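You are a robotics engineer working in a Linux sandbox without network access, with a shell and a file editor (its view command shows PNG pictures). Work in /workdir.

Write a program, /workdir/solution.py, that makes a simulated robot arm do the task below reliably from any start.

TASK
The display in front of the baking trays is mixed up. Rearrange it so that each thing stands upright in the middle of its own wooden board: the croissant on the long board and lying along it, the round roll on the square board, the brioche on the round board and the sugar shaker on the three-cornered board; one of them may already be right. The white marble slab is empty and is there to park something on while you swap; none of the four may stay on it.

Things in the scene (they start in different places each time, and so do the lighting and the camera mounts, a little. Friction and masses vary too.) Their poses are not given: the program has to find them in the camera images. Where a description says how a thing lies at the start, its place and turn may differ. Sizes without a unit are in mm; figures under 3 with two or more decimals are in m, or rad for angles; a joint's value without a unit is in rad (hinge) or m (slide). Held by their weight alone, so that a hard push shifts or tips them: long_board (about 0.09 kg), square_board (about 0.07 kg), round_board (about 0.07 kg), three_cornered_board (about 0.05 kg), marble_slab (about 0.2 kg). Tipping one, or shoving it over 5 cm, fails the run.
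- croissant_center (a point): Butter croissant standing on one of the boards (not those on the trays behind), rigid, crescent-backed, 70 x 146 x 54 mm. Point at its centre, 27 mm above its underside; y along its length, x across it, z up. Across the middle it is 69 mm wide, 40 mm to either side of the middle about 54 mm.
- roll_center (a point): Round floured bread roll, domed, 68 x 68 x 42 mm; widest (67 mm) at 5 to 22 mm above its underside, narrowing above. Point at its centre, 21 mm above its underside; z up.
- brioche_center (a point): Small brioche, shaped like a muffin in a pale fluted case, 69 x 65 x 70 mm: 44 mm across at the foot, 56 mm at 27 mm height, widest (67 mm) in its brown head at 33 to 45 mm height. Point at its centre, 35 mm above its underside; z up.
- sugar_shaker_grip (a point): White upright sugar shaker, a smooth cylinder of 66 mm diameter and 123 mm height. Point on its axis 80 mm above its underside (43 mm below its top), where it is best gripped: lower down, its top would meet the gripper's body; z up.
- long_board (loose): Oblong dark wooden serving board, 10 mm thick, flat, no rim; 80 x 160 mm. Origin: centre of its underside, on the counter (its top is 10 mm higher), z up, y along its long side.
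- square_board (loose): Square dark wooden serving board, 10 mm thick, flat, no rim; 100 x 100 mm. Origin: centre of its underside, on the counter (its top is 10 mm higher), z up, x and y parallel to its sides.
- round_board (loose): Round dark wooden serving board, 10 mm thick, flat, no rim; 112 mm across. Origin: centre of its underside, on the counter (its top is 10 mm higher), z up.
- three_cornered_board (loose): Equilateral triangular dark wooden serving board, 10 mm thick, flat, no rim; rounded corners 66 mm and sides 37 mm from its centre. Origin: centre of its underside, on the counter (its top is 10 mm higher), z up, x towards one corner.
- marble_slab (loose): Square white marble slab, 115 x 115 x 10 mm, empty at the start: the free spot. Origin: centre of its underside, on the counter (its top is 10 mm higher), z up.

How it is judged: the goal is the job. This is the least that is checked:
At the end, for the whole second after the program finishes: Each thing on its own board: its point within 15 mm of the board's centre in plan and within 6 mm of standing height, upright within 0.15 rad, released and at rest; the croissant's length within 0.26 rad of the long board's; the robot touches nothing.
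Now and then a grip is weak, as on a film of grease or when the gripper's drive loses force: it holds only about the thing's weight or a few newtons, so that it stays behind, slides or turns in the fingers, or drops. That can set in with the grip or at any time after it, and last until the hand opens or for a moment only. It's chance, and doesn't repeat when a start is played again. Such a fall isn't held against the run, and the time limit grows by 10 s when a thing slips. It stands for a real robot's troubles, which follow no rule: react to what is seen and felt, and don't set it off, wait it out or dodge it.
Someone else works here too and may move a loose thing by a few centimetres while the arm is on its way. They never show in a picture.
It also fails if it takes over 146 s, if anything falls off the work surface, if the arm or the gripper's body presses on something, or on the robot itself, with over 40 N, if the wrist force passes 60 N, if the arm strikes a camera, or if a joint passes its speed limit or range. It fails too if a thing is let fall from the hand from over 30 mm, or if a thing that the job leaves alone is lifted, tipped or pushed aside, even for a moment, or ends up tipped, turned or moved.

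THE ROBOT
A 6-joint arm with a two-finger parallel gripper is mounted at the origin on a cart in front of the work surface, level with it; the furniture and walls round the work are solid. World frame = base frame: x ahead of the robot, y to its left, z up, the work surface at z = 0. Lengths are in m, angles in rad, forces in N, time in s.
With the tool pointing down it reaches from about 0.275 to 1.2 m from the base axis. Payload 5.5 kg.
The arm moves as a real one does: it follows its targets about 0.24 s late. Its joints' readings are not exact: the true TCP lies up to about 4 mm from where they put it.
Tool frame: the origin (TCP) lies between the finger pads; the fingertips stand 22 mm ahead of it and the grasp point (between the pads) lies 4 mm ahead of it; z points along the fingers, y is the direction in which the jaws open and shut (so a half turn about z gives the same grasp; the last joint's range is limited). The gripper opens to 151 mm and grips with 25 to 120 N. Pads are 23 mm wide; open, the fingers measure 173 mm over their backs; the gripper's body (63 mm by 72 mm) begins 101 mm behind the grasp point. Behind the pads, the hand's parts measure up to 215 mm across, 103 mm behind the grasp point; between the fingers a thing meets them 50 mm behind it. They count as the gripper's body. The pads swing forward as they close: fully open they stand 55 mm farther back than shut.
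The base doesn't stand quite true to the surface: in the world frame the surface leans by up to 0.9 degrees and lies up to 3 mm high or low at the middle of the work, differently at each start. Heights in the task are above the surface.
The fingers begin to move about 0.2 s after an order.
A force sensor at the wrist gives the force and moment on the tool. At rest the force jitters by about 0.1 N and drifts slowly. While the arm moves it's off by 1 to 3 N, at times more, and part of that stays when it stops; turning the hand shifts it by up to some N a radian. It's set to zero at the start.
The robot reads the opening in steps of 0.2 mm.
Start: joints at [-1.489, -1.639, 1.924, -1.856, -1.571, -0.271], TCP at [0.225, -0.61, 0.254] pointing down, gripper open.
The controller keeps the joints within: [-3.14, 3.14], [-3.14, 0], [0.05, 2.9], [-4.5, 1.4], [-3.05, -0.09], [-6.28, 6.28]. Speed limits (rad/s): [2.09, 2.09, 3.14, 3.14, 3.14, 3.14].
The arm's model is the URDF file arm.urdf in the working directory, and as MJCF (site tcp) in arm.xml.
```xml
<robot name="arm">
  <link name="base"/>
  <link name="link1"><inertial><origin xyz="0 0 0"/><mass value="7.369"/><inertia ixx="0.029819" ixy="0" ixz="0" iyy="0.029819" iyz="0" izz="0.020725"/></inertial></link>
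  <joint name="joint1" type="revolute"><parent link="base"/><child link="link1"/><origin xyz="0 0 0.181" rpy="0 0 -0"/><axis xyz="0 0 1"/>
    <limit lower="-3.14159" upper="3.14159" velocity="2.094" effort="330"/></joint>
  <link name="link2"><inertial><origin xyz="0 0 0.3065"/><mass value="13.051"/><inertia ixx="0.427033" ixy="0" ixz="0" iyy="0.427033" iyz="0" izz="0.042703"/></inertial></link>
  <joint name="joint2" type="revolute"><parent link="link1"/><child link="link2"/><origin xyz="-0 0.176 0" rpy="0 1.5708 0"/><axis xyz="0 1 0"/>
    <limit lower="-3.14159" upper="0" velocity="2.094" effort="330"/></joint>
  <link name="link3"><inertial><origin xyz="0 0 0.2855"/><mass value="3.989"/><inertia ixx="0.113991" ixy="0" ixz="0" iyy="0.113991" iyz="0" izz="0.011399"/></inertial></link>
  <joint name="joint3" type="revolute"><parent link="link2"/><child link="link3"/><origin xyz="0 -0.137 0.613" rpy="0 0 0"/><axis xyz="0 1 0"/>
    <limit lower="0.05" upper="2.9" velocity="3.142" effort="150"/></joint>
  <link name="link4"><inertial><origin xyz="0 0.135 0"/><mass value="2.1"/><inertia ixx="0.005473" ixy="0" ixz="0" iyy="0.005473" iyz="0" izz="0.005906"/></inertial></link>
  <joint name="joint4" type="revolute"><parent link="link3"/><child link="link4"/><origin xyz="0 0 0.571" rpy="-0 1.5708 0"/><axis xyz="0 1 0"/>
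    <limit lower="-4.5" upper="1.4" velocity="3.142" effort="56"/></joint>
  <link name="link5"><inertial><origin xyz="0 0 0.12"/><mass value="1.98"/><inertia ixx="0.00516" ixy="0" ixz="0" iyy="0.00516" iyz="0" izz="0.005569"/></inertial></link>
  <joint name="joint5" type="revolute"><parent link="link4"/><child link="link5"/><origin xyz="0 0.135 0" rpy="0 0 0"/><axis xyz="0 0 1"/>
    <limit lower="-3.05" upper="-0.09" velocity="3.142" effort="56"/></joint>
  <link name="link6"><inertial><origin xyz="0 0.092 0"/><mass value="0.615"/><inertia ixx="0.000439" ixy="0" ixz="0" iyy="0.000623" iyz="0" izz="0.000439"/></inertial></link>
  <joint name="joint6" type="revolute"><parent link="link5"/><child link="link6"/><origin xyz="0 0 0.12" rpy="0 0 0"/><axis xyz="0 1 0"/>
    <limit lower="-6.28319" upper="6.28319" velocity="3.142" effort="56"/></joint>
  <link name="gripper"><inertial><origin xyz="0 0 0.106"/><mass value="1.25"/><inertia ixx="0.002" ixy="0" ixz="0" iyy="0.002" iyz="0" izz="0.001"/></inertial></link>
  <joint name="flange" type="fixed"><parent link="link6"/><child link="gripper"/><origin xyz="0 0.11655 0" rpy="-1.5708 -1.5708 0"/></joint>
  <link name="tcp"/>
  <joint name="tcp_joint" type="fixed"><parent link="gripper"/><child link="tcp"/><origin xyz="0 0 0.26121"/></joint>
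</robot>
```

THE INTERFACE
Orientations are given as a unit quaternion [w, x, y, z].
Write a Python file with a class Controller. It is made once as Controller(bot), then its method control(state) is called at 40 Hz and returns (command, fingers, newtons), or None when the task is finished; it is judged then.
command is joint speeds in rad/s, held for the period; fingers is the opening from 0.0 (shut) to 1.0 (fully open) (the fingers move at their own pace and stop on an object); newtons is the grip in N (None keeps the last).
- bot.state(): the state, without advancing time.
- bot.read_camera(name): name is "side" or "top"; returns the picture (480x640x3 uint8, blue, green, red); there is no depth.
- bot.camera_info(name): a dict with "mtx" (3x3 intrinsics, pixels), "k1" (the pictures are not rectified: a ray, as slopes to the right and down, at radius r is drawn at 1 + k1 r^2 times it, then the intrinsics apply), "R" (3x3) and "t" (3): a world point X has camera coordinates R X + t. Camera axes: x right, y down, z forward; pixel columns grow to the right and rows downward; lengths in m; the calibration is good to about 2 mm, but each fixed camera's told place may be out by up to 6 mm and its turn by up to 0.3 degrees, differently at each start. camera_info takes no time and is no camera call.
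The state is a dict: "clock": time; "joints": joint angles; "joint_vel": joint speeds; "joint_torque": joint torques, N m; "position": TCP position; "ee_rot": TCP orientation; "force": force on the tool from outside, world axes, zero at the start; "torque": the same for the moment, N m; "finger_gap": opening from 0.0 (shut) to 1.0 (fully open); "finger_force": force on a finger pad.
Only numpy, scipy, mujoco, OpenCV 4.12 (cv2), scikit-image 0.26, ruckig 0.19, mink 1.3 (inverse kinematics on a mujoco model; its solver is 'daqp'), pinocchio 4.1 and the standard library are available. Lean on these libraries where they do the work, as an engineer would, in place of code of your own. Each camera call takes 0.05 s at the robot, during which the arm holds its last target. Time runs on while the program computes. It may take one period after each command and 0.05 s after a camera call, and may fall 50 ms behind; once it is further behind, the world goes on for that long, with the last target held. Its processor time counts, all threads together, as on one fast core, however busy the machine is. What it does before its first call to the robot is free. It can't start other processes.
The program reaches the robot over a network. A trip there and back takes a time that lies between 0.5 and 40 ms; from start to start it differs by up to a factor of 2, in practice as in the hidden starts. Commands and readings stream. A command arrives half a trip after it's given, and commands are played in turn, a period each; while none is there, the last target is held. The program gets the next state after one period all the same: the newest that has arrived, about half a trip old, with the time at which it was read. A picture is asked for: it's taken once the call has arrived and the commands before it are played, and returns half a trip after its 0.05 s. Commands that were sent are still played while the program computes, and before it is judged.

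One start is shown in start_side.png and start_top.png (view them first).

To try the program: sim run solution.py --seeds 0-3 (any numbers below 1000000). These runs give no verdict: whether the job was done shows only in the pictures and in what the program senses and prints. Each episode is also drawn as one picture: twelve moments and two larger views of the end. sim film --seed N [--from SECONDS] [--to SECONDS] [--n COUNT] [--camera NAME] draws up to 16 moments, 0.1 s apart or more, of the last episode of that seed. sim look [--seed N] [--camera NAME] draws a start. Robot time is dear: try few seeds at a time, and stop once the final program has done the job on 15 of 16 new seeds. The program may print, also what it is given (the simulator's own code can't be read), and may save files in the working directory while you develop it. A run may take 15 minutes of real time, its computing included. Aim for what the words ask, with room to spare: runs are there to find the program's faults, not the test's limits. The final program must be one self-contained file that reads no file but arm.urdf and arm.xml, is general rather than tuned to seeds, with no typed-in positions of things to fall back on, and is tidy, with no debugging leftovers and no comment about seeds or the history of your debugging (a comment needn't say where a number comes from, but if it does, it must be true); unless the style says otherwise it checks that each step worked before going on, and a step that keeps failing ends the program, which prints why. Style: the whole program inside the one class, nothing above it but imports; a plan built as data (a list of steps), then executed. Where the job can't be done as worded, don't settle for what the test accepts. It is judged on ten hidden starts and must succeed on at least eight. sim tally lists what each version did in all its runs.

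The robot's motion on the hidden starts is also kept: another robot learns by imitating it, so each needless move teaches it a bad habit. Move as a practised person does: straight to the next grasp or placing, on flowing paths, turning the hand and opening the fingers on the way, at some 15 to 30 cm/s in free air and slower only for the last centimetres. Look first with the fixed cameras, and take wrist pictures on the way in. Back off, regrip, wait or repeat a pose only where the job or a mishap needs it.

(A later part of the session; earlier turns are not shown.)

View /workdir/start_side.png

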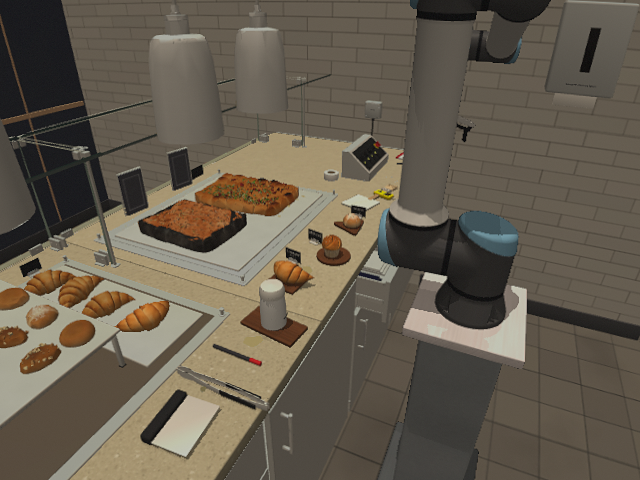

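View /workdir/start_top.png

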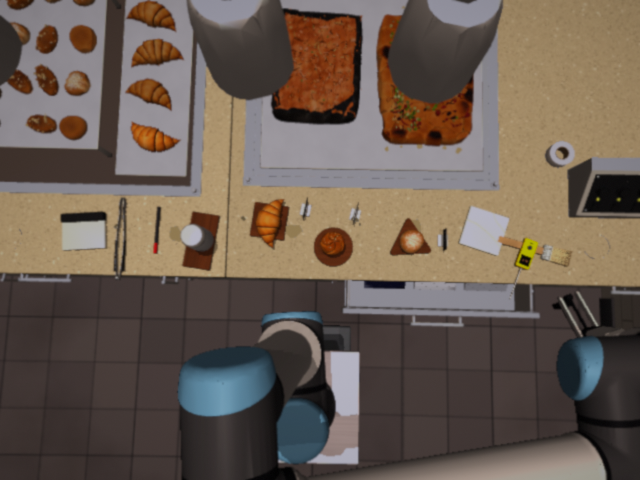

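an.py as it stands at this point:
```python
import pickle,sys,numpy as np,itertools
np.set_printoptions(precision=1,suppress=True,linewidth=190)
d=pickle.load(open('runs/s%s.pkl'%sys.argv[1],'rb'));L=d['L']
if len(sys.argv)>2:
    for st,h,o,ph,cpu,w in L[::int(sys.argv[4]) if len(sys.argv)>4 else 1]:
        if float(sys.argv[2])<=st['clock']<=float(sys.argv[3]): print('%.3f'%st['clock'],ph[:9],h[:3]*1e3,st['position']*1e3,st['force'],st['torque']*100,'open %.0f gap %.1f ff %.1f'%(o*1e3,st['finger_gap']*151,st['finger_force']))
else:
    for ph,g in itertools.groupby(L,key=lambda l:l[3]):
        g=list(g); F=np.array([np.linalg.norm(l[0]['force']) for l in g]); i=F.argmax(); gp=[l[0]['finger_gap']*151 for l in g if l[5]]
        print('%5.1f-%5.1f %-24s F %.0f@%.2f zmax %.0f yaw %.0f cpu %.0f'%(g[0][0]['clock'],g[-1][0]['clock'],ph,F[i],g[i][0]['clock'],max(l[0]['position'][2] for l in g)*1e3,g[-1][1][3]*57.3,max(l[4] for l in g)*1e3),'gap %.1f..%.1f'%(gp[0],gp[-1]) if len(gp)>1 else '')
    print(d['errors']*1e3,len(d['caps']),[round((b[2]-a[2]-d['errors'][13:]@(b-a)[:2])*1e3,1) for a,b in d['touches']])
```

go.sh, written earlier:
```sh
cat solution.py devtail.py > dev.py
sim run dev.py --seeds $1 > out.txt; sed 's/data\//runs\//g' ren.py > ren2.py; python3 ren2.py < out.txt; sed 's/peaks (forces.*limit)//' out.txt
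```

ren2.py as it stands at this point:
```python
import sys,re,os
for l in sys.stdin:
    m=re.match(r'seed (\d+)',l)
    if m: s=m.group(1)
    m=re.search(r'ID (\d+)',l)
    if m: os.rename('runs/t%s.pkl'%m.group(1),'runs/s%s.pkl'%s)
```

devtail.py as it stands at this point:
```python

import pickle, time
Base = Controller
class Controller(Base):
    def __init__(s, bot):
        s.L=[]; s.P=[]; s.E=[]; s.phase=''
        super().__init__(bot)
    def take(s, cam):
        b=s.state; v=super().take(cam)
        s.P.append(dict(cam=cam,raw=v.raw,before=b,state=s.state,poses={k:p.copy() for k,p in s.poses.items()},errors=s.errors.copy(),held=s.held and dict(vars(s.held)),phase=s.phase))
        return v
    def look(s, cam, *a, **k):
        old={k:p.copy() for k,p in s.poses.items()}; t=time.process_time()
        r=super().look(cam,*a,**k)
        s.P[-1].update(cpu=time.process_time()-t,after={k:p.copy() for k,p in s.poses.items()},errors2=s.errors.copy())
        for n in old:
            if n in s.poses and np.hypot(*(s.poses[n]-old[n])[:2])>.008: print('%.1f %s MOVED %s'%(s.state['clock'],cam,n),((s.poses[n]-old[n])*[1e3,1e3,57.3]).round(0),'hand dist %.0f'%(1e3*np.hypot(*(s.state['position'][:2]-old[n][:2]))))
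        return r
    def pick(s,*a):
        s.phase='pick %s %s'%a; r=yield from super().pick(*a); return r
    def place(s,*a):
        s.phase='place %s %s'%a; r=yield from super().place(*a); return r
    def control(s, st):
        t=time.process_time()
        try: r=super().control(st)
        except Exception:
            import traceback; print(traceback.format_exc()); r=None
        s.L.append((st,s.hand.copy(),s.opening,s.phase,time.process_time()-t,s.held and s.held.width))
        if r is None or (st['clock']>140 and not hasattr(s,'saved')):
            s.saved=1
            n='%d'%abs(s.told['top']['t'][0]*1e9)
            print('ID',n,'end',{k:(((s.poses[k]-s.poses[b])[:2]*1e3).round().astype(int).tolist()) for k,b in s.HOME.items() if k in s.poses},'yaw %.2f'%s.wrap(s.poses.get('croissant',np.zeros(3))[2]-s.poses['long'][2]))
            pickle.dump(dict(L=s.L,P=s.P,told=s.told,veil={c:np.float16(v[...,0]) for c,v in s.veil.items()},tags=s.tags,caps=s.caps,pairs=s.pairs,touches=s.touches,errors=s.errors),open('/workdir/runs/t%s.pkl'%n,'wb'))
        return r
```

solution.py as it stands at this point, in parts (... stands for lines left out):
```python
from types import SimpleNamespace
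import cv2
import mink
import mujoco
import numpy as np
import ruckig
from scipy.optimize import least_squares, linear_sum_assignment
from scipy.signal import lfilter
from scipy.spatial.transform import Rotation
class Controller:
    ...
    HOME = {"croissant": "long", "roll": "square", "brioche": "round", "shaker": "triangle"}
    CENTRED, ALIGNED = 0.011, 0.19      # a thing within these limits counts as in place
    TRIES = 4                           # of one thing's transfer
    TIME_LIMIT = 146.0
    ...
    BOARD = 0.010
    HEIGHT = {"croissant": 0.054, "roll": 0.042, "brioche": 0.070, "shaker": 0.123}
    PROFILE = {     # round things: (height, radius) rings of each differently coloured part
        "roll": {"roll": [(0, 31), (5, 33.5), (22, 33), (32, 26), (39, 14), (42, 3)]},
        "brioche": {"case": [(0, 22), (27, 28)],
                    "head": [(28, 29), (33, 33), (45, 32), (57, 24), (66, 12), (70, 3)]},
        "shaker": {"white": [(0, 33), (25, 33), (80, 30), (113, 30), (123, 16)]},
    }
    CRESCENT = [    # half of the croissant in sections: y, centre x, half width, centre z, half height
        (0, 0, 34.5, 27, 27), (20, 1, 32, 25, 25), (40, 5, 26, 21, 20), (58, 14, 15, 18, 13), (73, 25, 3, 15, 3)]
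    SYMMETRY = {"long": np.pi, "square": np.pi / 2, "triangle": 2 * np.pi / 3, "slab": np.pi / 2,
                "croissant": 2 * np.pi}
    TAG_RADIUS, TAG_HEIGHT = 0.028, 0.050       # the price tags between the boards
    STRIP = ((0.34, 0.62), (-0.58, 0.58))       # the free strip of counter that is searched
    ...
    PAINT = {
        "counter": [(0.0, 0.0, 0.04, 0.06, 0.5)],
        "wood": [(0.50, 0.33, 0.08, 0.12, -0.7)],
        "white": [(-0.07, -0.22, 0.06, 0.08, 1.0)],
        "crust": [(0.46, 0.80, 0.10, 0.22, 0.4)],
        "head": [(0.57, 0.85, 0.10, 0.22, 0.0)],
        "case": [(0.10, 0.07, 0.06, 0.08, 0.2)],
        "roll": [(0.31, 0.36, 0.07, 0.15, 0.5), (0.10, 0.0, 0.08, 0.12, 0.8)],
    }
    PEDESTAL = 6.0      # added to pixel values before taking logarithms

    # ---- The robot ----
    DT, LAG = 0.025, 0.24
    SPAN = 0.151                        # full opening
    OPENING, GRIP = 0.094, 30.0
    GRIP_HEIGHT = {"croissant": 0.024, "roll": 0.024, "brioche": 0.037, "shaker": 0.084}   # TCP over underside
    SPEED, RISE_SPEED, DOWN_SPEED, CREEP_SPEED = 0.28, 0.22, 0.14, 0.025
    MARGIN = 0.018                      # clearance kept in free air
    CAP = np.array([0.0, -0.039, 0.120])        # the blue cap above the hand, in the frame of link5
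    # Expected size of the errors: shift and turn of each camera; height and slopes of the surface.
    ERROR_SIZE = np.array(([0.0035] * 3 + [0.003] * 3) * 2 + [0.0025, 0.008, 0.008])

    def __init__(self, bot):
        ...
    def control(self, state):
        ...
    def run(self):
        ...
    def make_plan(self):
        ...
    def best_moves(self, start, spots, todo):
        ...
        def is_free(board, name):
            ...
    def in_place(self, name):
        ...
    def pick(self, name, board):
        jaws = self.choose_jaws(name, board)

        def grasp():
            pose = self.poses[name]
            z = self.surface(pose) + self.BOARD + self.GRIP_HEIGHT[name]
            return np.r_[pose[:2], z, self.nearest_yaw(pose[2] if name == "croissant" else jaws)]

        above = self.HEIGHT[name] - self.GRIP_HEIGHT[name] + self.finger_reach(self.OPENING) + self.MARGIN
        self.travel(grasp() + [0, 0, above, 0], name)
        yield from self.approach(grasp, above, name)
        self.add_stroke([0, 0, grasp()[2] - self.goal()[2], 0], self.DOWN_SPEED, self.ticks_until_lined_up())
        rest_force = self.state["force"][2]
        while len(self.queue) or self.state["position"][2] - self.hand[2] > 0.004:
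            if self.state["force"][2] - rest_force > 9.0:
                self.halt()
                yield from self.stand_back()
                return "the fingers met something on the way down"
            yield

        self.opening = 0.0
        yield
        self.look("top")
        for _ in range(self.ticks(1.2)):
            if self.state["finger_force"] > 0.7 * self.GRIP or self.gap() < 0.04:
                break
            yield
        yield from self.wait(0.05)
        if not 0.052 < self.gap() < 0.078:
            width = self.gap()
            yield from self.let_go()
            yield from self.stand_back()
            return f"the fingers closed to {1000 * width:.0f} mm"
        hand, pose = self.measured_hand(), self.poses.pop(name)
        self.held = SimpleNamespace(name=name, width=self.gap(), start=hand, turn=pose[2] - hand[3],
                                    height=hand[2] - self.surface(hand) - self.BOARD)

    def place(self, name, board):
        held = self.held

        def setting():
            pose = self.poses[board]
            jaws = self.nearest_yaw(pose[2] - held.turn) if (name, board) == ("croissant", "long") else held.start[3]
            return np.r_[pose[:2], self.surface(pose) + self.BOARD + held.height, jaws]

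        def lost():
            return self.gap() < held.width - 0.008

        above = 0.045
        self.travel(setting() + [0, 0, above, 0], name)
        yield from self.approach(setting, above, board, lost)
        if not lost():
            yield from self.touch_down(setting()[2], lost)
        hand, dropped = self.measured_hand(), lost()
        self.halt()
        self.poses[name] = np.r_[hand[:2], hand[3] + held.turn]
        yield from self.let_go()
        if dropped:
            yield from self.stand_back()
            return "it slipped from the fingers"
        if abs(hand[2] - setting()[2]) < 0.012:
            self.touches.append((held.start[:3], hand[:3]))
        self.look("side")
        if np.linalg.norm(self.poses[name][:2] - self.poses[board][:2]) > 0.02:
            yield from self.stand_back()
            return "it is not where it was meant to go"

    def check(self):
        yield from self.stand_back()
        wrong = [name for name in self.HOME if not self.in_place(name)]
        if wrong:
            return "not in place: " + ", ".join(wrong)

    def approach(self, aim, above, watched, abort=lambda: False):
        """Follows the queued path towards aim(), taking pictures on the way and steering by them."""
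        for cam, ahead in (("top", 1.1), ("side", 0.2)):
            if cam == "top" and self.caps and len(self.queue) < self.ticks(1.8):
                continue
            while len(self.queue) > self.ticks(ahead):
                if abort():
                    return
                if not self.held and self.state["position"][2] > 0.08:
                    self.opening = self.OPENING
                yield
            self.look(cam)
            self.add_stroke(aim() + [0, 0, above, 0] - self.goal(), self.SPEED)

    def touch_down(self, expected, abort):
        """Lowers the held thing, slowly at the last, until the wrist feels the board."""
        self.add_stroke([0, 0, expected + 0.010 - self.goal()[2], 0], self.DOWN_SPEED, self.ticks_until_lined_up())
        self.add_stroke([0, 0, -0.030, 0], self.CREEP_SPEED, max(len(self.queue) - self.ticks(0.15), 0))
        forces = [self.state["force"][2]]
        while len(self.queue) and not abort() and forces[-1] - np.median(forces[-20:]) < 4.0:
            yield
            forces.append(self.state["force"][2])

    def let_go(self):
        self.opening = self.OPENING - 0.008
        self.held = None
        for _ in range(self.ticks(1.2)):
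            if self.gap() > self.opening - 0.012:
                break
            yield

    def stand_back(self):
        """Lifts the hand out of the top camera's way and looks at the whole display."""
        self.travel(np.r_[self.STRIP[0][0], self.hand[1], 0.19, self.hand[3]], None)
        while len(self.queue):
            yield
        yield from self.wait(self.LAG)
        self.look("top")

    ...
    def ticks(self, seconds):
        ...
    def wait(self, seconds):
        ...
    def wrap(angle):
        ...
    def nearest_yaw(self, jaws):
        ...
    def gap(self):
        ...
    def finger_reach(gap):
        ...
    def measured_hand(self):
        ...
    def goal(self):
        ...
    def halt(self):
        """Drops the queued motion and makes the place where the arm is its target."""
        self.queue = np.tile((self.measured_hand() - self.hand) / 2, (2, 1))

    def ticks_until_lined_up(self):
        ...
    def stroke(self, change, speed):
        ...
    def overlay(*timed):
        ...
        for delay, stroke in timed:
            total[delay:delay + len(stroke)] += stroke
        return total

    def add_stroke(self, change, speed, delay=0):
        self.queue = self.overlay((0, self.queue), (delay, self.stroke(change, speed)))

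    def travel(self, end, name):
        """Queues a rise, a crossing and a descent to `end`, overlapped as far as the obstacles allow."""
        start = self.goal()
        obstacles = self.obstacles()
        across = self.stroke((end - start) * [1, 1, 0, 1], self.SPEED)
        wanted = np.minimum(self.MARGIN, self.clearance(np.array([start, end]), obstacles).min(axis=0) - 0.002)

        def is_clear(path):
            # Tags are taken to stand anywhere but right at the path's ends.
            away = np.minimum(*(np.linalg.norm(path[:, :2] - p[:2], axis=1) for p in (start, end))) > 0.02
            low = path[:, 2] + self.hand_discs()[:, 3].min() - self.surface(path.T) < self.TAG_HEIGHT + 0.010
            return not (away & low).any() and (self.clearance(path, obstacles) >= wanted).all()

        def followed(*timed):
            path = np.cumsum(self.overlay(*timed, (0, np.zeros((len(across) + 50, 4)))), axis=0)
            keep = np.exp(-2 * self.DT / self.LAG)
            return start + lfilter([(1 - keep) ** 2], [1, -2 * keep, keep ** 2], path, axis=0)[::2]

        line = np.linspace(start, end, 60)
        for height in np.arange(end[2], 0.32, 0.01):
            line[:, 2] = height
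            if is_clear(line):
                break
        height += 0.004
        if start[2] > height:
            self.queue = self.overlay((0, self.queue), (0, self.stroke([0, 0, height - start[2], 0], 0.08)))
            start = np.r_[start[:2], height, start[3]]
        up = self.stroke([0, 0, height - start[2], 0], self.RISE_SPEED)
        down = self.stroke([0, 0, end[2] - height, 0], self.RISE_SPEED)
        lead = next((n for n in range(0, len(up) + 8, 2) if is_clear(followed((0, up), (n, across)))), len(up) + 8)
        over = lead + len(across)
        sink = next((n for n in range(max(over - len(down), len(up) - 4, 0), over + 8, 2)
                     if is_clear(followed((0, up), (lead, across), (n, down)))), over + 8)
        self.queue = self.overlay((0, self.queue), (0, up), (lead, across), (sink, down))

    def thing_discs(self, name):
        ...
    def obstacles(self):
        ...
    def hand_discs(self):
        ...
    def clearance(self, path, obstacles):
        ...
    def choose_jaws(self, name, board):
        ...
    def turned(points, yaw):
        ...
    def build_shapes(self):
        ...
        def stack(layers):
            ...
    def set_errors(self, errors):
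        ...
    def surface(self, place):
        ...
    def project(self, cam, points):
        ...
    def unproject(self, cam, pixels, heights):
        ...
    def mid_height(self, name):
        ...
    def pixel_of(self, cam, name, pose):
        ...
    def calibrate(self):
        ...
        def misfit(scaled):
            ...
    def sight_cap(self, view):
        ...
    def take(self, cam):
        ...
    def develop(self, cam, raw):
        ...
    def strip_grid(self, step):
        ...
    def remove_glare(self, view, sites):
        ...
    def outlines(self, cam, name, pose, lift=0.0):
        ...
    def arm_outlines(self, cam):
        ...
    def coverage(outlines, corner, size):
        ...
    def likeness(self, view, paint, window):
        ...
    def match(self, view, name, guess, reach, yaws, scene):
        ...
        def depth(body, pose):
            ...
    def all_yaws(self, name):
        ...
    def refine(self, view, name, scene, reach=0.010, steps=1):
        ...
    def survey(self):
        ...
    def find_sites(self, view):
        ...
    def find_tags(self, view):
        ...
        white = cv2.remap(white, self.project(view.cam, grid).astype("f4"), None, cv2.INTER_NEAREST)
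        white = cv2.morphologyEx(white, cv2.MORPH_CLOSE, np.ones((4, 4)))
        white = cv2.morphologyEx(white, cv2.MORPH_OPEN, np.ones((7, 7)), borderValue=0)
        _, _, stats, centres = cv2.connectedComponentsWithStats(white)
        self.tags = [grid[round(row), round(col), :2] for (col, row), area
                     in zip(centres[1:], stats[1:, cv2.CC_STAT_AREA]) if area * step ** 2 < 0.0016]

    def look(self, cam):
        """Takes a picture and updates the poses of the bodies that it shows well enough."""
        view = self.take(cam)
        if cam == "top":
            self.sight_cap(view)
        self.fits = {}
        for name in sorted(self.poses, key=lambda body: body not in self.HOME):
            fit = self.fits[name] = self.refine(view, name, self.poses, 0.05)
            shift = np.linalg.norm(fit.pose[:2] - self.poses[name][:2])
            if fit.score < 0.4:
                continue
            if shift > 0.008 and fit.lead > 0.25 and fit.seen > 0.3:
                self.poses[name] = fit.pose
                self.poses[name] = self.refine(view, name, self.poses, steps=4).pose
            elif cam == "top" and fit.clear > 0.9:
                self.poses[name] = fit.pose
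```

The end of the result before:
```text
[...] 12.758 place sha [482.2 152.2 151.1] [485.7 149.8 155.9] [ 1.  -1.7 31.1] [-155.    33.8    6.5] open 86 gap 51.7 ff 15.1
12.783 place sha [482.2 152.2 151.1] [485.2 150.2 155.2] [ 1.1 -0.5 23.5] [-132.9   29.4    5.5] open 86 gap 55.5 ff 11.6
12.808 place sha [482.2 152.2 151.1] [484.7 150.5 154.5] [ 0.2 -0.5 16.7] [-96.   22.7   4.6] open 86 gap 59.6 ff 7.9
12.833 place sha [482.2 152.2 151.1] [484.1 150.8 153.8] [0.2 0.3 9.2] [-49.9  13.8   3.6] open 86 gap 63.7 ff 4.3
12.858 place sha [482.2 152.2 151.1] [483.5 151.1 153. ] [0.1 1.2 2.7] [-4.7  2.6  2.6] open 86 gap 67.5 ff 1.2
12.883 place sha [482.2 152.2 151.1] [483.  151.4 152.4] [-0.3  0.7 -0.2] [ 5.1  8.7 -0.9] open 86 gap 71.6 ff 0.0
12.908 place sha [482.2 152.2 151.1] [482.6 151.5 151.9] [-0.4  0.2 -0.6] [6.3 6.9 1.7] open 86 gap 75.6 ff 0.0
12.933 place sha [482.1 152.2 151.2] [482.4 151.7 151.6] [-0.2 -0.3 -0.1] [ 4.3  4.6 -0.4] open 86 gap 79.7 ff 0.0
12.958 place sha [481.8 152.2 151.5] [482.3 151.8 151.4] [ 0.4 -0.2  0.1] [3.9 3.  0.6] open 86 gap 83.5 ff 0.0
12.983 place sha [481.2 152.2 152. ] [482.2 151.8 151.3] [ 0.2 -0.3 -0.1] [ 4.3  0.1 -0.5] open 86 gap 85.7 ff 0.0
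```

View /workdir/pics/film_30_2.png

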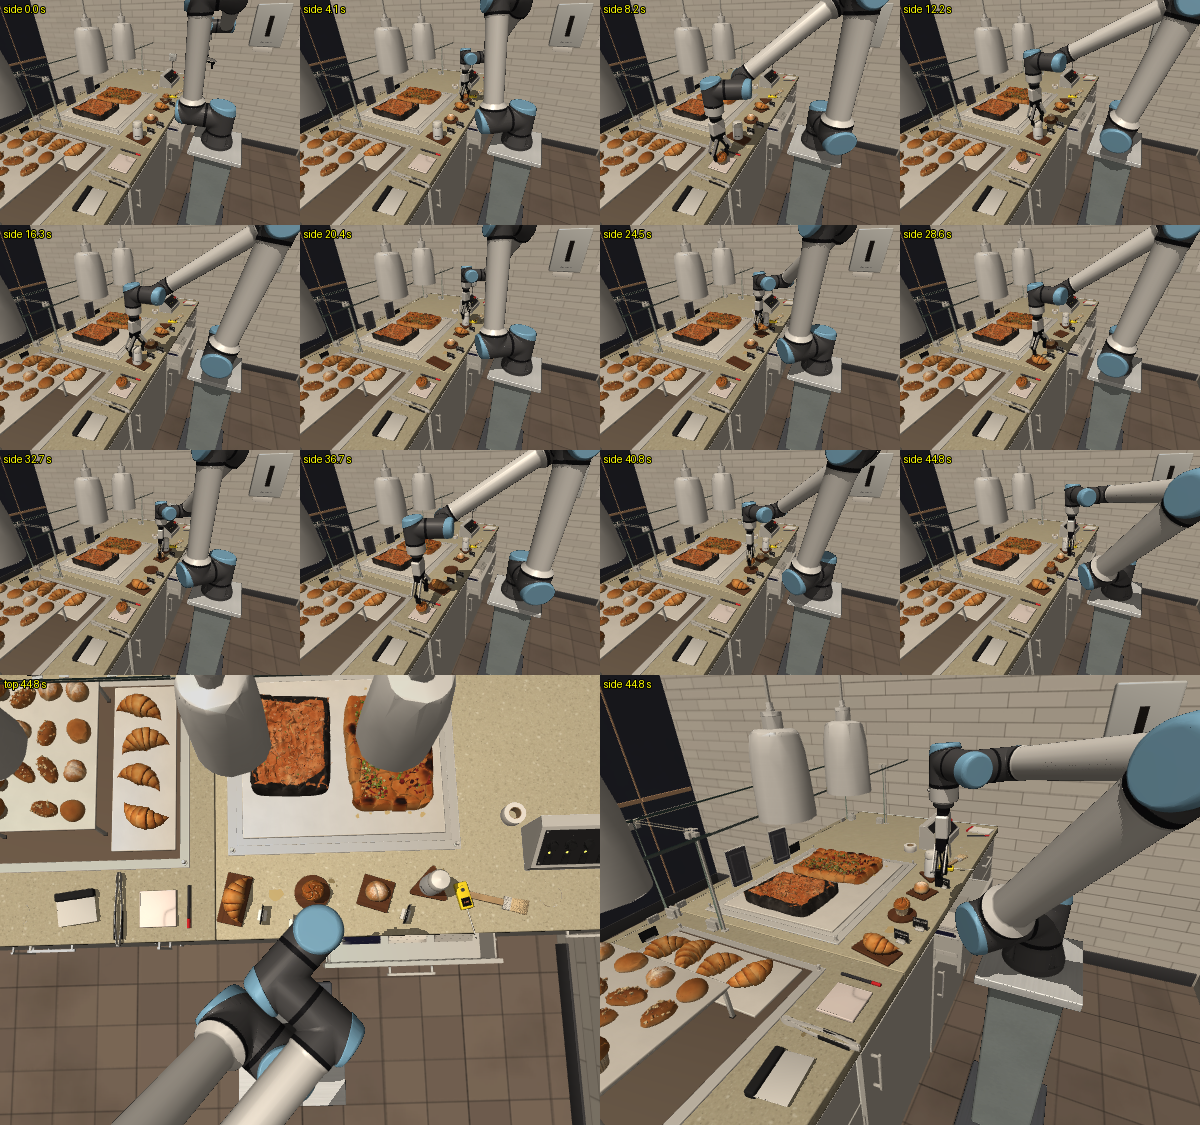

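```bash
cd /workdir; python3 an.py 0 8.2 9.45 | cut -c1-140;  python3 an.py 2 3.7 8.4 4| cut -c1-140; python3 an.py 1 4 5 2| cut -c1-140
```

```text
8.217 place rol [ 466.7 -320.7   65.7] [ 466.9 -318.2   87.8] [-0.9  0.4 -0.6] [-4.3 -0.7 -0.2] open 0 gap 62.9 ff 32.3
8.242 place rol [ 466.7 -320.7   62.9] [ 466.9 -318.7   85.5] [-0.1 -0.1 -0.4] [-4.4  1.2 -0.9] open 0 gap 62.9 ff 32.3
8.267 place rol [ 466.7 -320.7   59.9] [ 466.9 -319.    83.4] [ 0.1  0.  -0.8] [-2.3  0.2  1.5] open 0 gap 62.9 ff 32.3
8.292 place rol [ 466.7 -320.7   56.8] [ 466.9 -319.4   81.2] [ 0.5 -0.1 -0.7] [-2.   0.6  1.4] open 0 gap 62.9 ff 32.3
8.317 place rol [ 466.7 -320.7   53.9] [ 466.9 -319.6   79. ] [-0.4 -0.4 -0.2] [-0.8 -0.8 -0.2] open 0 gap 62.9 ff 32.3
8.342 place rol [ 466.7 -320.7   51. ] [ 466.9 -319.9   76.8] [-0.5 -0.7  0.8] [-0.8 -1.3  0.3] open 0 gap 62.9 ff 32.3
8.367 place rol [ 466.7 -320.7   48.4] [ 466.9 -320.1   74.5] [-0.5 -1.1 -0.5] [-0.6 -1.8  0.3] open 0 gap 62.9 ff 32.3
8.392 place rol [ 466.7 -320.7   46.1] [ 466.9 -320.2   72.2] [-0.2 -0.1  0.4] [ 0.5  0.3 -0.3] open 0 gap 62.9 ff 32.3
8.417 place rol [ 466.7 -320.7   44.2] [ 466.9 -320.4   69.7] [-0.6 -0.1  0.2] [ 1.   0.1 -1.1] open 0 gap 62.9 ff 32.3
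8.442 place rol [ 466.7 -320.7   42.8] [ 466.9 -320.5   67.2] [-0.8 -0.4 -0.4] [ 1.1 -1.4  0. ] open 0 gap 62.9 ff 32.3
8.467 place rol [ 466.7 -320.7   41.7] [ 466.9 -320.5   64.6] [-0.7 -0.2 -0.6] [-0.  -0.7 -0.8] open 0 gap 62.9 ff 32.3
8.492 place rol [ 466.7 -320.7   40.9] [ 466.9 -320.6   62.1] [-0.4  0.4 -0. ] [ 2.6 -0.3  1.5] open 0 gap 62.9 ff 32.3
8.517 place rol [ 466.7 -320.7   40.1] [ 466.9 -320.6   59.5] [-0.7  0.7 -0.8] [ 0.3  0.1 -0.1] open 0 gap 62.9 ff 32.3
8.542 place rol [ 466.7 -320.7   39.4] [ 466.8 -320.6   57.1] [ 0.   0.3 -1.3] [ 2.6 -0.5  2.3] open 0 gap 62.9 ff 32.3
8.567 place rol [ 466.7 -320.7   38.8] [ 466.8 -320.6   54.9] [ 0.4 -0.2 -1.7] [ 0.8 -1.6  1.7] open 0 gap 62.9 ff 32.3
8.592 place rol [ 466.7 -320.7   38.2] [ 466.8 -320.6   52.7] [-0.1 -0.  -1.8] [2.4 0.2 1. ] open 0 gap 62.9 ff 32.3
8.617 place rol [ 466.7 -320.7   37.6] [ 466.7 -320.6   50.8] [-0.  -1.  -1.6] [-0.3 -1.4  0.7] open 0 gap 62.9 ff 32.3
8.642 place rol [ 466.7 -320.7   36.9] [ 466.7 -320.6   49.1] [-0.3 -1.  -1.1] [ 2.1 -0.4 -0.1] open 0 gap 62.9 ff 32.3
8.667 place rol [ 466.7 -320.7   36.3] [ 466.7 -320.6   47.5] [-0.2 -0.4 -1.7] [ 2.2  1.3 -0.3] open 0 gap 62.9 ff 32.3
8.692 place rol [ 466.7 -320.7   35.7] [ 466.7 -320.6   46. ] [-0.3 -0.1 -1. ] [ 2.  -1.6  0.7] open 0 gap 62.9 ff 32.3
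8.717 place rol [ 466.7 -320.7   35.1] [ 466.7 -320.6   44.7] [ 0.1 -0.1 -0.2] [ 0.9 -0.8 -0.8] open 0 gap 62.9 ff 32.3
8.742 place rol [ 466.7 -320.7   34.5] [ 466.7 -320.6   43.5] [ 0.5  0.2 -0.7] [1.5 0.3 1.2] open 0 gap 62.9 ff 32.3
8.767 place rol [ 466.7 -320.7   33.9] [ 466.7 -320.6   42.4] [ 0.8  0.1 -1.1] [ 0.9 -0.8  0.7] open 0 gap 62.9 ff 32.3
8.792 place rol [ 466.7 -320.7   33.3] [ 466.7 -320.6   41.4] [ 0.5  0.2 -0.8] [ 3.4 -0.1  0.7] open 0 gap 62.9 ff 32.3
8.817 place rol [ 466.7 -320.7   32.6] [ 466.7 -320.6   40.4] [-0.2  0.5 -1.4] [ 1.5 -0.6  0.1] open 0 gap 62.9 ff 32.3
8.842 place rol [ 466.7 -320.7   32. ] [ 466.7 -320.6   39.5] [-0.4  0.3 -1. ] [1.9 0.1 0.5] open 0 gap 62.9 ff 32.3
8.867 place rol [ 466.7 -320.7   31.4] [ 466.7 -320.6   38.7] [-0.5  0.2 -1.1] [ 2.3  0.4 -0.1] open 0 gap 62.9 ff 32.3
8.892 place rol [ 466.7 -320.7   30.8] [ 466.7 -320.6   37.9] [-0.4 -0.2 -0.8] [ 1.4 -1.   1.1] open 0 gap 62.9 ff 32.3
8.917 place rol [ 466.7 -320.7   30.2] [ 466.7 -320.6   37.1] [-0.4  0.1 -0.2] [ 2.8 -0.4  0.5] open 0 gap 62.9 ff 32.3
8.942 place rol [ 466.7 -320.7   29.6] [ 466.7 -320.6   36.4] [-0.8 -0.2 -0.7] [ 0.9 -0.4  0.1] open 0 gap 62.9 ff 32.3
8.967 place rol [ 466.7 -320.7   28.9] [ 466.7 -320.6   35.6] [-0.6 -0.7 -0. ] [0.5 1.  0.4] open 0 gap 62.9 ff 32.3
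8.992 place rol [ 466.7 -320.7   28.3] [ 466.7 -320.6   34.9] [-0.4 -0.4  0.1] [ 1.3 -0.9  0.1] open 0 gap 62.9 ff 32.3
9.017 place rol [ 466.7 -320.7   27.7] [ 466.7 -320.6   34.3] [-0.5 -0.1 -0.3] [2.4 1.1 0.5] open 0 gap 62.9 ff 32.3
9.042 place rol [ 466.7 -320.7   27.1] [ 466.7 -320.6   33.6] [-0.5 -0.3 -0.3] [ 0.9 -0.5  0.8] open 0 gap 62.9 ff 32.3
9.067 place rol [ 466.7 -320.7   26.5] [ 466.7 -320.6   32.9] [-0.7 -0.4 -0.5] [ 1.3  1.7 -0.9] open 0 gap 62.9 ff 32.3
9.092 place rol [ 466.7 -320.7   25.9] [ 466.7 -320.7   32.3] [-0.7 -0.4 -0.2] [ 2.3 -0.3  1.6] open 0 gap 62.9 ff 32.3
9.117 place rol [ 466.7 -320.7   28.8] [ 466.7 -320.7   31.7] [-3.2  2.9 22.2] [102.4 132.8  -2.8] open 86 gap 62.9 ff 33.9
9.142 place rol [ 466.7 -320.7   31.7] [ 467.1 -321.2   31.6] [-1.9  2.8 29. ] [101.2 135.4  -2.6] open 86 gap 62.9 ff 34.2
9.167 place rol [ 466.7 -320.7   31.7] [ 467.5 -321.7   31.4] [-2.3  3.1 35. ] [115.1 159.1  -2.6] open 86 gap 62.9 ff 34.7
9.192 place rol [ 466.7 -320.7   31.7] [ 467.8 -322.2   31.4] [-2.4  2.5 38.4] [118.8 167.2  -4.2] open 86 gap 62.9 ff 34.8
9.217 place rol [ 466.7 -320.7   31.7] [ 468.  -322.5   31.4] [-2.5  2.4 35.6] [108.  153.9  -2.4] open 86 gap 62.9 ff 34.6
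9.242 place rol [ 466.7 -320.7   31.7] [ 468.1 -322.6   31.5] [-2.2  2.5 31.3] [ 90.8 133.9  -2.5] open 86 gap 62.9 ff 34.3
9.267 place rol [ 466.7 -320.7   31.7] [ 468.1 -322.5   31.6] [-0.3  0.2 25. ] [ 2.2 56.  -0.2] open 86 gap 62.9 ff 33.9
9.292 place rol [ 466.7 -320.7   31.7] [ 468.  -322.5   31.7] [ 1.7 -2.4 17.8] [-93.  -33.1   3.3] open 86 gap 62.9 ff 33.4
9.317 place rol [ 466.7 -320.7   31.7] [ 468.  -322.4   31.7] [ 1.1 -1.7 14.9] [-70.1 -22.2   2.3] open 86 gap 62.9 ff 33.2
9.342 place rol [ 466.7 -320.7   31.7] [ 467.7 -322.    31.6] [ 0.3  0.5 -0.3] [5.8 2.2 1.2] open 86 gap 65.6 ff 0.0
9.367 place rol [ 466.7 -320.7   31.7] [ 467.3 -321.4   31.2] [-0.1  0.8 -0.6] [13.4  4.6  0.3] open 86 gap 69.4 ff 0.0
9.392 place rol [ 466.7 -320.7   31.7] [ 467.  -321.1   31. ] [-0.7  0.6 -0.2] [ 9.3  5.9 -0.2] open 86 gap 73.2 ff 0.0
9.417 pick shak [ 466.7 -320.7   31.7] [ 466.9 -320.9   31. ] [-0.3  0.3 -0.1] [5.1 2.7 0.2] open 86 gap 77.3 ff 0.0
3.725 pick brio [ 506.3 -436.6   41.8] [ 506.3 -436.6   42.2] [-0.6 -1.7  0.5] [-30.5  11.7   0.6] open 0 gap 83.8 ff 0.1
3.825 pick brio [ 506.3 -436.6   41.8] [ 506.3 -436.6   42. ] [-0.  -0.3  0.3] [-4.9 -0.6  0.1] open 0 gap 67.7 ff 0.0
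3.925 place bri [ 506.3 -436.6   41.9] [ 506.6 -437.    42.4] [-1.   0.5  7.9] [32.9 41.8  0.8] open 0 gap 64.9 ff 30.8
4.025 place bri [ 506.3 -436.6   45. ] [ 506.6 -436.9   42.3] [ 0.4 -0.1  0.1] [11.1 -2.7  1.1] open 0 gap 64.1 ff 19.1
4.125 place bri [ 506.3 -436.4   56. ] [ 506.3 -436.5   42.5] [-0.  -0.3 -0.3] [ 5.9 -0.5  0.3] open 0 gap 64.6 ff 4.3
4.225 place bri [ 506.1 -433.2   74.7] [ 506.2 -436.3   45.8] [ 0.   0.3 -1.1] [ 3.7 -1.5 -0.4] open 0 gap 64.6 ff 1.5
4.325 place bri [ 505.5 -422.    96.4] [ 506.1 -435.7   54.6] [ 1.1 -0.8 -1.6] [-2.8 -1.5  1.9] open 0 gap 64.6 ff 1.5
4.425 place bri [ 504.3 -401.9  118.1] [ 506.1 -432.3   69. ] [-1.1 -1.1 -1.9] [-19.5  -1.5  -0.4] open 0 gap 62.2 ff 33.1
4.525 place bri [ 502.8 -375.3  139.9] [ 505.8 -423.3   87.3] [-1.7 -1.3 -0. ] [-24.2  -3.    1. ] open 0 gap 62.2 ff 33.1
4.625 place bri [ 501.1 -347.4  161.7] [ 505.2 -407.4  107.7] [-0.4 -2.5  0.2] [-19.4  -1.8  -1.2] open 0 gap 62.2 ff 33.1
4.725 place bri [ 499.5 -319.5  181.6] [ 504.3 -385.7  128.9] [ 1. -1. -0.] [-8.4 -2.9  0.9] open 0 gap 62.2 ff 33.1
4.825 place bri [ 497.9 -291.6  194.8] [ 503.1 -360.8  150.2] [ 0.5  1.  -1. ] [-3.8 -1.8  0.6] open 0 gap 62.2 ff 33.1
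4.925 place bri [ 496.2 -263.6  199.5] [ 501.8 -334.3  169.5] [-1.2 -1.  -0.6] [-1.6 -1.9 -0.3] open 0 gap 62.2 ff 33.1
5.025 place bri [ 494.6 -235.7  199.9] [ 500.3 -306.8  184. ] [-0.4 -0.6 -0.8] [ 0.9 -1.   0.6] open 0 gap 62.2 ff 33.1
5.125 place bri [ 493.  -207.8  199.9] [ 498.6 -278.9  192.5] [ 0.1 -1.7 -0.7] [ 2.4 -1.1  0.2] open 0 gap 62.2 ff 33.1
5.225 place bri [ 491.3 -179.9  199.9] [ 496.9 -250.9  196.8] [ 0.6 -0.1 -1.5] [2.5 0.3 0.9] open 0 gap 62.2 ff 33.1
5.325 place bri [ 489.7 -151.9  199.9] [ 495.2 -222.8  198.7] [ 0.9  0.5 -1.3] [ 1.5 -1.9  0.4] open 0 gap 62.2 ff 33.1
5.425 place bri [ 488.1 -124.   199.9] [ 493.6 -194.9  199.6] [-0.5  1.2 -0.5] [2.8 0.1 0.3] open 0 gap 62.2 ff 33.1
5.525 place bri [486.4 -96.1 199.9] [ 492.  -166.9  199.9] [-2.2 -0.  -0.5] [ 3.6 -1.2  0.5] open 0 gap 62.2 ff 33.1
5.625 place bri [484.8 -68.2 199.9] [ 490.4 -139.   200.1] [-0.3  0.4 -0.1] [ 2.2 -0.1 -0.3] open 0 gap 62.2 ff 33.1
5.725 place bri [483.2 -40.2 199.9] [ 488.8 -111.1  200. ] [ 1.  -0.8  0.3] [ 0.9 -0.3 -0.2] open 0 gap 62.2 ff 33.1
5.825 place bri [481.6 -12.3 199.9] [487.2 -83.2 200. ] [ 0.2  0.2 -0.9] [ 3.3 -0.8  0. ] open 0 gap 62.2 ff 33.1
5.925 place bri [479.9  15.6 199.9] [485.5 -55.3 200. ] [-0.7 -2.  -0.1] [ 2.9 -0.6 -1.1] open 0 gap 62.2 ff 33.1
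6.025 place bri [478.3  43.5 199.9] [483.9 -27.4 200. ] [-0.2  0.4  0.4] [ 3.3 -0.7 -0.9] open 0 gap 62.2 ff 33.1
6.125 place bri [476.7  71.5 199.9] [482.3   0.4 199.9] [ 0.1 -0.2 -0.3] [ 2.6 -2.7  0.2] open 0 gap 62.2 ff 33.1
6.225 place bri [475.   99.4 199.9] [480.7  28.3 199.9] [-0.4 -0.1 -0.8] [4.2 0.3 0.5] open 0 gap 62.2 ff 33.1
6.325 place bri [473.4 127.3 199.9] [479.1  56.1 199.9] [-0.3  0.6 -0.9] [ 3.3  0.9 -0.3] open 0 gap 62.2 ff 33.1
6.425 place bri [471.8 155.2 199.9] [477.5  84.  199.9] [ 0.3 -0.6 -1.2] [ 3.2 -1.7 -0. ] open 0 gap 62.2 ff 33.1
6.575 place bri [469.9 183.5 200.1] [475.  124.8 200. ] [ 1.   1.1 -2.1] [29.9  0.5  0. ] open 0 gap 62.2 ff 33.1
6.675 place bri [467.5 212.6 200.8] [473.3 147.8 200. ] [-0.5 -1.  -2. ] [-2.8 -0.3  0.8] open 0 gap 62.2 ff 33.1
6.775 place bri [465.8 240.6 200.7] [471.7 172.1 200.2] [ 0.8  0.6 -1.2] [-2.1 -1.5  0.8] open 0 gap 62.2 ff 33.1
6.875 place bri [464.2 268.5 197.6] [470.  198.2 200.6] [ 0.9 -0.8  1.8] [ 0.9  0.4 -0.1] open 0 gap 62.2 ff 33.1
6.975 place bri [462.6 296.5 186.6] [468.4 225.4 200.2] [-0.7 -1.1 -0.8] [ 2.2  1.  -0.2] open 0 gap 62.2 ff 33.1
7.075 place bri [460.9 324.4 167.8] [466.9 252.9 196.9] [0.5 0.1 0. ] [ 4.3 -0.5 -1.2] open 0 gap 62.2 ff 33.1
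7.175 place bri [459.3 352.3 146.1] [465.5 280.7 188.3] [ 1.1 -0.1  0.5] [ 2.9  0.  -0. ] open 0 gap 62.2 ff 33.1
7.275 place bri [457.8 377.7 124.7] [464.1 308.6 173.9] [ 0.4 -2.1  2.1] [ 4.6 -0.1 -0.4] open 0 gap 62.2 ff 33.1
7.375 place bri [456.8 395.6 107.6] [462.5 336.  155.8] [-0.7  0.7  0.7] [13.1  0.4  0.7] open 0 gap 62.2 ff 33.1
7.525 place bri [456.3 404.6  98.8] [459.9 371.2 128.1] [ 1.2  1.9 -0.8] [31.7  1.9  0.6] open 0 gap 62.2 ff 33.1
7.625 place bri [456.1 406.5  95.9] [458.2 386.4 114.9] [ 0.3  0.4 -1. ] [24.3  1.4  0.1] open 0 gap 62.2 ff 33.1
7.725 place bri [456.1 406.6  89.4] [457.2 396.3 105.9] [-0.3  0.1 -2.4] [22.   1.8  0.6] open 0 gap 62.2 ff 33.1
7.825 place bri [456.1 406.6  77.8] [456.7 401.7  99.3] [-0.8 -0.4  0.2] [14.4  1.8 -0.2] open 0 gap 62.2 ff 33.1
7.925 place bri [456.1 406.6  67.1] [456.5 404.4  91.8] [-0.5 -0.1  0.3] [9.9 0.4 0.7] open 0 gap 62.2 ff 33.1
8.025 place bri [456.1 406.6  61.9] [456.4 405.6  82.4] [-0.2  0.1 -0.1] [ 8.   0.7 -0.8] open 0 gap 62.2 ff 33.1
8.125 place bri [456.1 406.6  59.2] [456.2 406.1  73.5] [0.3 0.3 0. ] [ 6.  -0.4 -0.3] open 0 gap 62.2 ff 33.1
8.225 place bri [456.2 406.3  68.3] [457.  406.6  67.8] [-5.8 -6.  48.3] [-196.6  206.8    0.4] open 86 gap 62.2 ff 36.8
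8.325 place bri [456.2 406.3  68.3] [459.5 408.1  67.5] [-0.7  1.5 40.2] [105.3  20.2   3.1] open 86 gap 62.2 ff 36.9
4.042 pick roll [ 450.7 -485.3   33.7] [ 450.7 -485.3   34. ] [-0.3  0.5 -0.2] [ 0.9 -0.6 -1. ] open 0 gap 74.4 ff 0.0
4.092 pick roll [ 450.7 -485.3   33.7] [ 450.7 -485.3   33.9] [-3.6  5.4 17.6] [154.5 148.   -5.4] open 0 gap 67.2 ff 28.4
4.142 place rol [ 450.7 -485.3   33.7] [ 450.8 -485.7   34.3] [-0.7  1.6  6.7] [43.6 46.1 -3.1] open 0 gap 67.0 ff 31.1
4.192 place rol [ 450.7 -485.3   34.1] [ 450.8 -485.7   34.3] [-0.9  1.6  7.6] [51.7 51.1 -3. ] open 0 gap 67.0 ff 31.1
4.242 place rol [ 450.7 -485.3   35.6] [ 450.8 -485.7   34.3] [-0.8  1.8  7.6] [53.3 52.5 -3.2] open 0 gap 67.0 ff 31.1
4.292 place rol [ 450.7 -485.3   38.8] [ 450.8 -485.7   34.3] [-0.4  0.9  5.5] [20.3 30.6 -0.2] open 0 gap 67.0 ff 31.2
4.342 place rol [ 450.7 -485.3   44.1] [ 450.8 -485.6   34.5] [ 0.1 -0.2 -0.3] [-8.2 -3.2  0.1] open 0 gap 67.0 ff 32.6
4.392 place rol [ 450.7 -485.3   51.1] [ 450.6 -485.2   34.9] [-0.4  0.3 -1.2] [ 3.4 -0.9  0.1] open 0 gap 67.0 ff 32.7
4.442 place rol [ 450.7 -485.2   59.3] [ 450.5 -485.1   36.4] [-0.2 -0.2 -1.5] [ 2.4 -1.   0.9] open 0 gap 67.0 ff 32.7
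4.492 place rol [ 450.7 -484.9   67.7] [ 450.5 -485.    39.2] [ 0.   0.7 -1.3] [ 2.2 -2.   0.4] open 0 gap 67.0 ff 32.7
4.542 place rol [ 450.8 -483.4   75.8] [ 450.5 -485.    43.2] [ 0.6  0.2 -1. ] [ 3.   0.7 -1.6] open 0 gap 67.0 ff 32.7
4.592 place rol [ 451.  -480.2   82.9] [ 450.5 -485.    48.4] [-0.1 -0.7 -0.7] [-0.5 -0.6 -0.9] open 0 gap 67.0 ff 32.7
4.642 place rol [ 451.4 -474.8   88.2] [ 450.6 -484.8   54.5] [ 1.1 -0.6 -0.8] [-6.7 -0.7 -1. ] open 0 gap 67.0 ff 32.7
4.692 place rol [ 451.9 -467.2   91.4] [ 450.8 -484.2   61.2] [ 0.9 -1.7 -1.6] [-11.7  -0.4  -1.7] open 0 gap 67.0 ff 32.7
4.742 place rol [ 452.5 -457.5   92.9] [ 450.9 -482.6   67.9] [ 0.9 -0.7 -0.2] [-15.4  -0.8   1.1] open 0 gap 67.0 ff 32.7
4.792 place rol [ 453.3 -445.8   93.2] [ 451.2 -479.8   74.1] [-0.6 -1.4  0.4] [-21.2  -0.4  -0.9] open 0 gap 67.0 ff 32.7
4.842 place rol [ 454.2 -432.8   93.3] [ 451.6 -475.5   79.4] [ 0.4 -0.9  0.3] [-22.7   2.4   0.7] open 0 gap 67.0 ff 32.7
4.892 place rol [ 455.1 -419.1   93.3] [ 452.1 -469.4   83.5] [ 0.1 -1.6 -0.3] [-24.3   1.   -0.3] open 0 gap 67.0 ff 32.7
4.942 place rol [ 456.  -405.4   93.3] [ 452.6 -461.5   86.6] [-0.2 -1.4  0.3] [-18.5   2.8   0.6] open 0 gap 67.0 ff 32.7
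4.992 place rol [ 456.9 -391.6   93.3] [ 453.3 -452.1   88.8] [-0.7 -1.4  1. ] [-15.7   0.3  -0.3] open 0 gap 67.0 ff 32.7
```

```bash
cd /workdir; cat > t6.py <<'E'
import pickle,sys,numpy as np
np.set_printoptions(precision=1,suppress=True,linewidth=190)
for s in sys.argv[1:]:
    d=pickle.load(open('runs/s%s.pkl'%s,'rb'))
    for p in d['P'][2:]:
        c=p['after'].get('croissant'); h=p['held']
        print(s,'%.1f'%p['state']['clock'],p['cam'],p['phase'],None if c is None else c*[1e3,1e3,57.3],p['after']['long']*[1e3,1e3,57.3],(h['start']*[1e3,1e3,1e3,57.3],h['turn']*57.3) if h and c is None else '')
E
python3 t6.py 0
python3 - <<'E'
s=open('solution.py').read()
def rep(a,b):
    global s
    assert s.count(a)==1,(a,s.count(a)); s=s.replace(a,b)
rep("OPENING, GRIP = 0.094, 30.0","OPENING, SQUEEZE, GRIP = 0.094, 0.050, 25.0     # the fingers never shut further than SQUEEZE")
rep("0.28, 0.22, 0.14, 0.025","0.28, 0.22, 0.14, 0.013")
rep('''        self.travel(grasp() + [0, 0, above, 0], name)
        yield from self.approach(grasp, above, name)
''','''        if np.abs((grasp() - self.goal()) * [1, 1, 0, 0.07]).max() > 0.004:
            self.travel(grasp() + [0, 0, above, 0])
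            yield from self.approach(grasp, above, name)
''')
rep("self.opening = 0.0\n","self.opening = self.SQUEEZE\n")
rep("or self.gap() < 0.04:","or self.gap() < self.SQUEEZE + 0.002:")
rep("if not 0.052 < self.gap() < 0.078:","if not 0.055 < self.gap() < 0.078:")
rep("height=hand[2] - self.surface(hand) - self.BOARD)","height=hand[2] - self.surface(hand) - self.BOARD, slid=False)")
a=s.index("        def lost():");b=s.index("    def check(self)")
s=s[:a]+'''        def slips_at_lift():
            return held.slid and self.state["position"][2] < held.start[2] + 0.012 and put_back

        above, put_back = 0.045, True
        self.travel(setting() + [0, 0, above, 0])
        while self.state["position"][2] < held.start[2] + 0.012 and not self.slips():
            yield
        if held.slid:
            self.queue = self.stroke(held.start + [0, 0, 0.004, 0] - self.hand, self.DOWN_SPEED)
            self.poses[name] = np.r_[held.start[:2], held.start[3] + held.turn]
            yield from self.let_go()
            yield from self.wait(0.1)
            self.look("side", name)
            return "the grip gave way as the hand rose"

        yield from self.approach(setting, above, board)
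        if not self.lost():
            yield from self.touch_down(setting()[2])
        hand, dropped = self.measured_hand(), self.lost()
        self.halt()
        self.poses[name] = np.r_[hand[:2], hand[3] + held.turn]
        yield from self.let_go()
        if dropped:
            yield from self.stand_back()
            return "it fell from the fingers"
        if not held.slid and abs(hand[2] - setting()[2]) < 0.012:
            self.touches.append((held.start[:3], hand[:3]))
        self.look("side", name)
        if np.linalg.norm(self.poses[name][:2] - self.poses[board][:2]) > 0.02:
            yield from self.stand_back()
            return "it is not where it was meant to go"

'''+s[b:]
a=s.index("        def slips_at_lift");b=s.index("        self.travel(setting()")
s=s[:a]+"        above = 0.045\n"+s[b:]
rep("watched, abort=lambda: False):","watched):")
rep("                if abort():\n","                if self.held and self.lost():\n")
rep("            self.look(cam)\n","            self.look(cam, watched)\n")
a=s.index("    def touch_down");b=s.index("    def let_go")
s=s[:a]+'''    def touch_down(self, expected):
        """Lowers the held thing, slowly at the last, until the wrist feels the board."""
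        self.add_stroke([0, 0, expected + 0.007 - self.goal()[2], 0], self.DOWN_SPEED, self.ticks_until_lined_up())
        self.add_stroke([0, 0, -0.022, 0], self.CREEP_SPEED, max(len(self.queue) - self.ticks(0.15), 0))
        forces, wary = [self.state["force"][2]], False
        while len(self.queue) and not self.lost() and forces[-1] - np.median(forces[-20:]) < 4.0:
            if self.held.slid and not wary:     # it may hang lower than it was gripped
                wary = True
                self.queue[:, 2] = 0
                self.add_stroke([0, 0, min(expected + 0.030 - self.hand[2], 0), 0], self.DOWN_SPEED)
                self.add_stroke([0, 0, expected - 0.015 - self.goal()[2], 0], 1.7 * self.CREEP_SPEED)
            yield
            forces.append(self.state["force"][2])

    def slips(self):
        """Whether the grip has at any time weakened or changed its width."""
        self.held.slid |= self.state["finger_force"] < 0.75 * self.GRIP or abs(self.gap() - self.held.width) > 0.0015
        return self.held.slid

    def lost(self):
        return self.slips() and self.gap() < self.SQUEEZE + 0.002

'''+s[b:]
rep("self.hand[3]], None)","self.hand[3]])")
rep("def travel(self, end, name):","def travel(self, end):")
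rep('''        """Drops the queued motion and makes the place where the arm is its target."""
        self.queue = np.tile((self.measured_hand() - self.hand) / 2, (2, 1))''','''        """Drops the queued motion, and stops a descent at once by aiming a little above the hand."""
        self.queue = np.array([[0, 0, max(self.state["position"][2] + 0.0015 - self.hand[2], 0), 0]])''')
rep("def look(self, cam):","def look(self, cam, watched=None):")
rep("for name in sorted(self.poses, key=lambda body: body not in self.HOME):","for name in sorted(self.poses, key=lambda body: body not in self.HOME) if cam == \"top\" else [watched]:")
open('solution.py','w').write(s)
s=open('devtail.py').read()
rep("        for n in old:\n","        s.P[-1]['fits']=s.fits\n        for n in old:\n")
rep("        s.L.append(","        if s.held and s.held.slid and not hasattr(s.held,'told'): s.held.told=1; print('%.2f SLIP'%st['clock'],s.phase,'ff %.1f gap %.1f/%.1f'%(st['finger_force'],s.gap()*1e3,s.held.width*1e3),(st['position']-s.held.start[:3]).round(3))\n        s.L.append(")
open('devtail.py','w').write(s)
E
bash go.sh 3-6
```

```text
0 3.0 top pick roll slab [464.1  89.1 286.9] [ 493.3 -138.3   73. ] 
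0 4.0 side pick roll slab [464.1  89.1 286.9] [ 493.3 -138.3   73. ] 
0 4.9 top pick roll slab [464.1  88.2 286.9] [ 493.1 -139.3   73.2] 
0 7.1 top place roll slab [464.   86.7 286.9] [ 493.  -141.    73.2] 
0 8.0 side place roll slab [464.   86.7 286.9] [ 493.  -141.    73.2] 
0 9.5 side place roll slab [464.   86.7 286.9] [ 493.  -141.    73.2] 
0 10.7 side pick shaker triangle [464.   86.7 286.9] [ 493.  -141.    73.2] 
0 11.8 top pick shaker triangle [463.7  86.1 286.9] [ 492.9 -141.8   73.2] 
0 13.2 top place shaker triangle [463.6  86.9 286.9] [ 492.8 -140.9   73.2] 
0 14.2 side place shaker triangle [463.6  86.9 286.9] [ 492.8 -140.9   73.2] 
0 15.7 side place shaker triangle [463.6  86.9 286.9] [ 492.8 -140.9   73.2] 
0 16.7 top pick croissant long [463.6  86.2 286.9] [ 493.1 -141.1   73.1] 
0 17.6 side pick croissant long [463.6  86.2 286.9] [ 493.1 -141.1   73.1] 
0 18.6 top pick croissant long [463.7  86.3 286.9] [ 492.9 -141.5   73.1] 
0 20.5 side place croissant long None [ 492.9 -141.5   73.1] (array([464. ,  86.1,  34.4, -73.2]), np.float64(360.02639768198895))
0 22.1 side place croissant long [ 493.  -141.5  253.1] [ 492.9 -141.5   73.1] 
0 23.7 side pick roll square [ 493.  -141.5  253.1] [ 492.9 -141.5   73.1] 
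0 24.6 top pick roll square [ 496.7 -142.   257.7] [ 494.2 -141.8   73.3] 
0 26.1 top place roll square [ 496.7 -141.5  257.7] [ 494.2 -141.3   73.3] 
0 27.1 side place roll square [ 496.7 -141.5  257.7] [ 494.2 -141.3   73.3] 
0 28.6 side place roll square [ 496.7 -141.5  257.7] [ 494.2 -141.3   73.3] 
0 30.2 top place roll square [ 493.8 -141.1  262.3] [ 493.8 -142.8   73.5] 
seed 3: ran (37.77 s, 0.45 s of it while the program computed)
  : {'wrist_N': 17.25, 'joint_speed': 0.31}
  printed:
    1.8 top MOVED roll [3. 8. 0.] hand dist 104
    8.3 side MOVED roll [ -0. -11.   0.] hand dist 0
    Done: each thing stands on its own board.
    ID 32469774 end {'croissant': [-2, 1], 'roll': [0, 0], 'brioche': [-1, -2], 'shaker': [-1, 3]} yaw 0.01
seed 4: ran (39.68 s, 0.48 s of it while the program computed)
  : {'wrist_N': 20.03, 'joint_speed': 0.34}
  printed:
    Done: each thing stands on its own board.
    ID 31777757 end {'croissant': [0, -1], 'roll': [1, 0], 'brioche': [-1, 1], 'shaker': [0, -3]} yaw 0.00
seed 5: ran (31.6 s, 0.67 s of it while the program computed)
  : {'wrist_N': 24.38, 'joint_speed': 0.38}
  printed:
    4.91 SLIP place roll slab ff 27.3 gap 65.1/66.8 [-0.     0.002  0.04 ]
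    Done: each thing stands on its own board.
    ID 31759318 end {'croissant': [-1, 5], 'roll': [-1, -1], 'brioche': [-1, 5], 'shaker': [-2, 0]} yaw 0.14
seed 6: ran (42.21 s, 0.52 s of it while the program computed)
  : {'wrist_N': 17.97, 'joint_speed': 0.35}
  printed:
    1.8 top MOVED long [2. 8. 0.] hand dist 121
    8.3 side MOVED roll [  7. -10.   0.] hand dist 0
    25.4 s, place croissant long: the grip gave way as the hand rose
    Done: each thing stands on its own board.
    ID 58640815 end {'croissant': [2, 3], 'roll': [-3, -4], 'brioche': [2, -1], 'shaker': [-1, 1]} yaw 0.08
seed 3 drawn, picture: /workdir/pics/film_34_3.png
seed 4 drawn, picture: /workdir/pics/film_34_4.png
seed 5 drawn, picture: /workdir/pics/film_34_5.png
seed 6 drawn, picture: /workdir/pics/film_34_6.png
4 run
```

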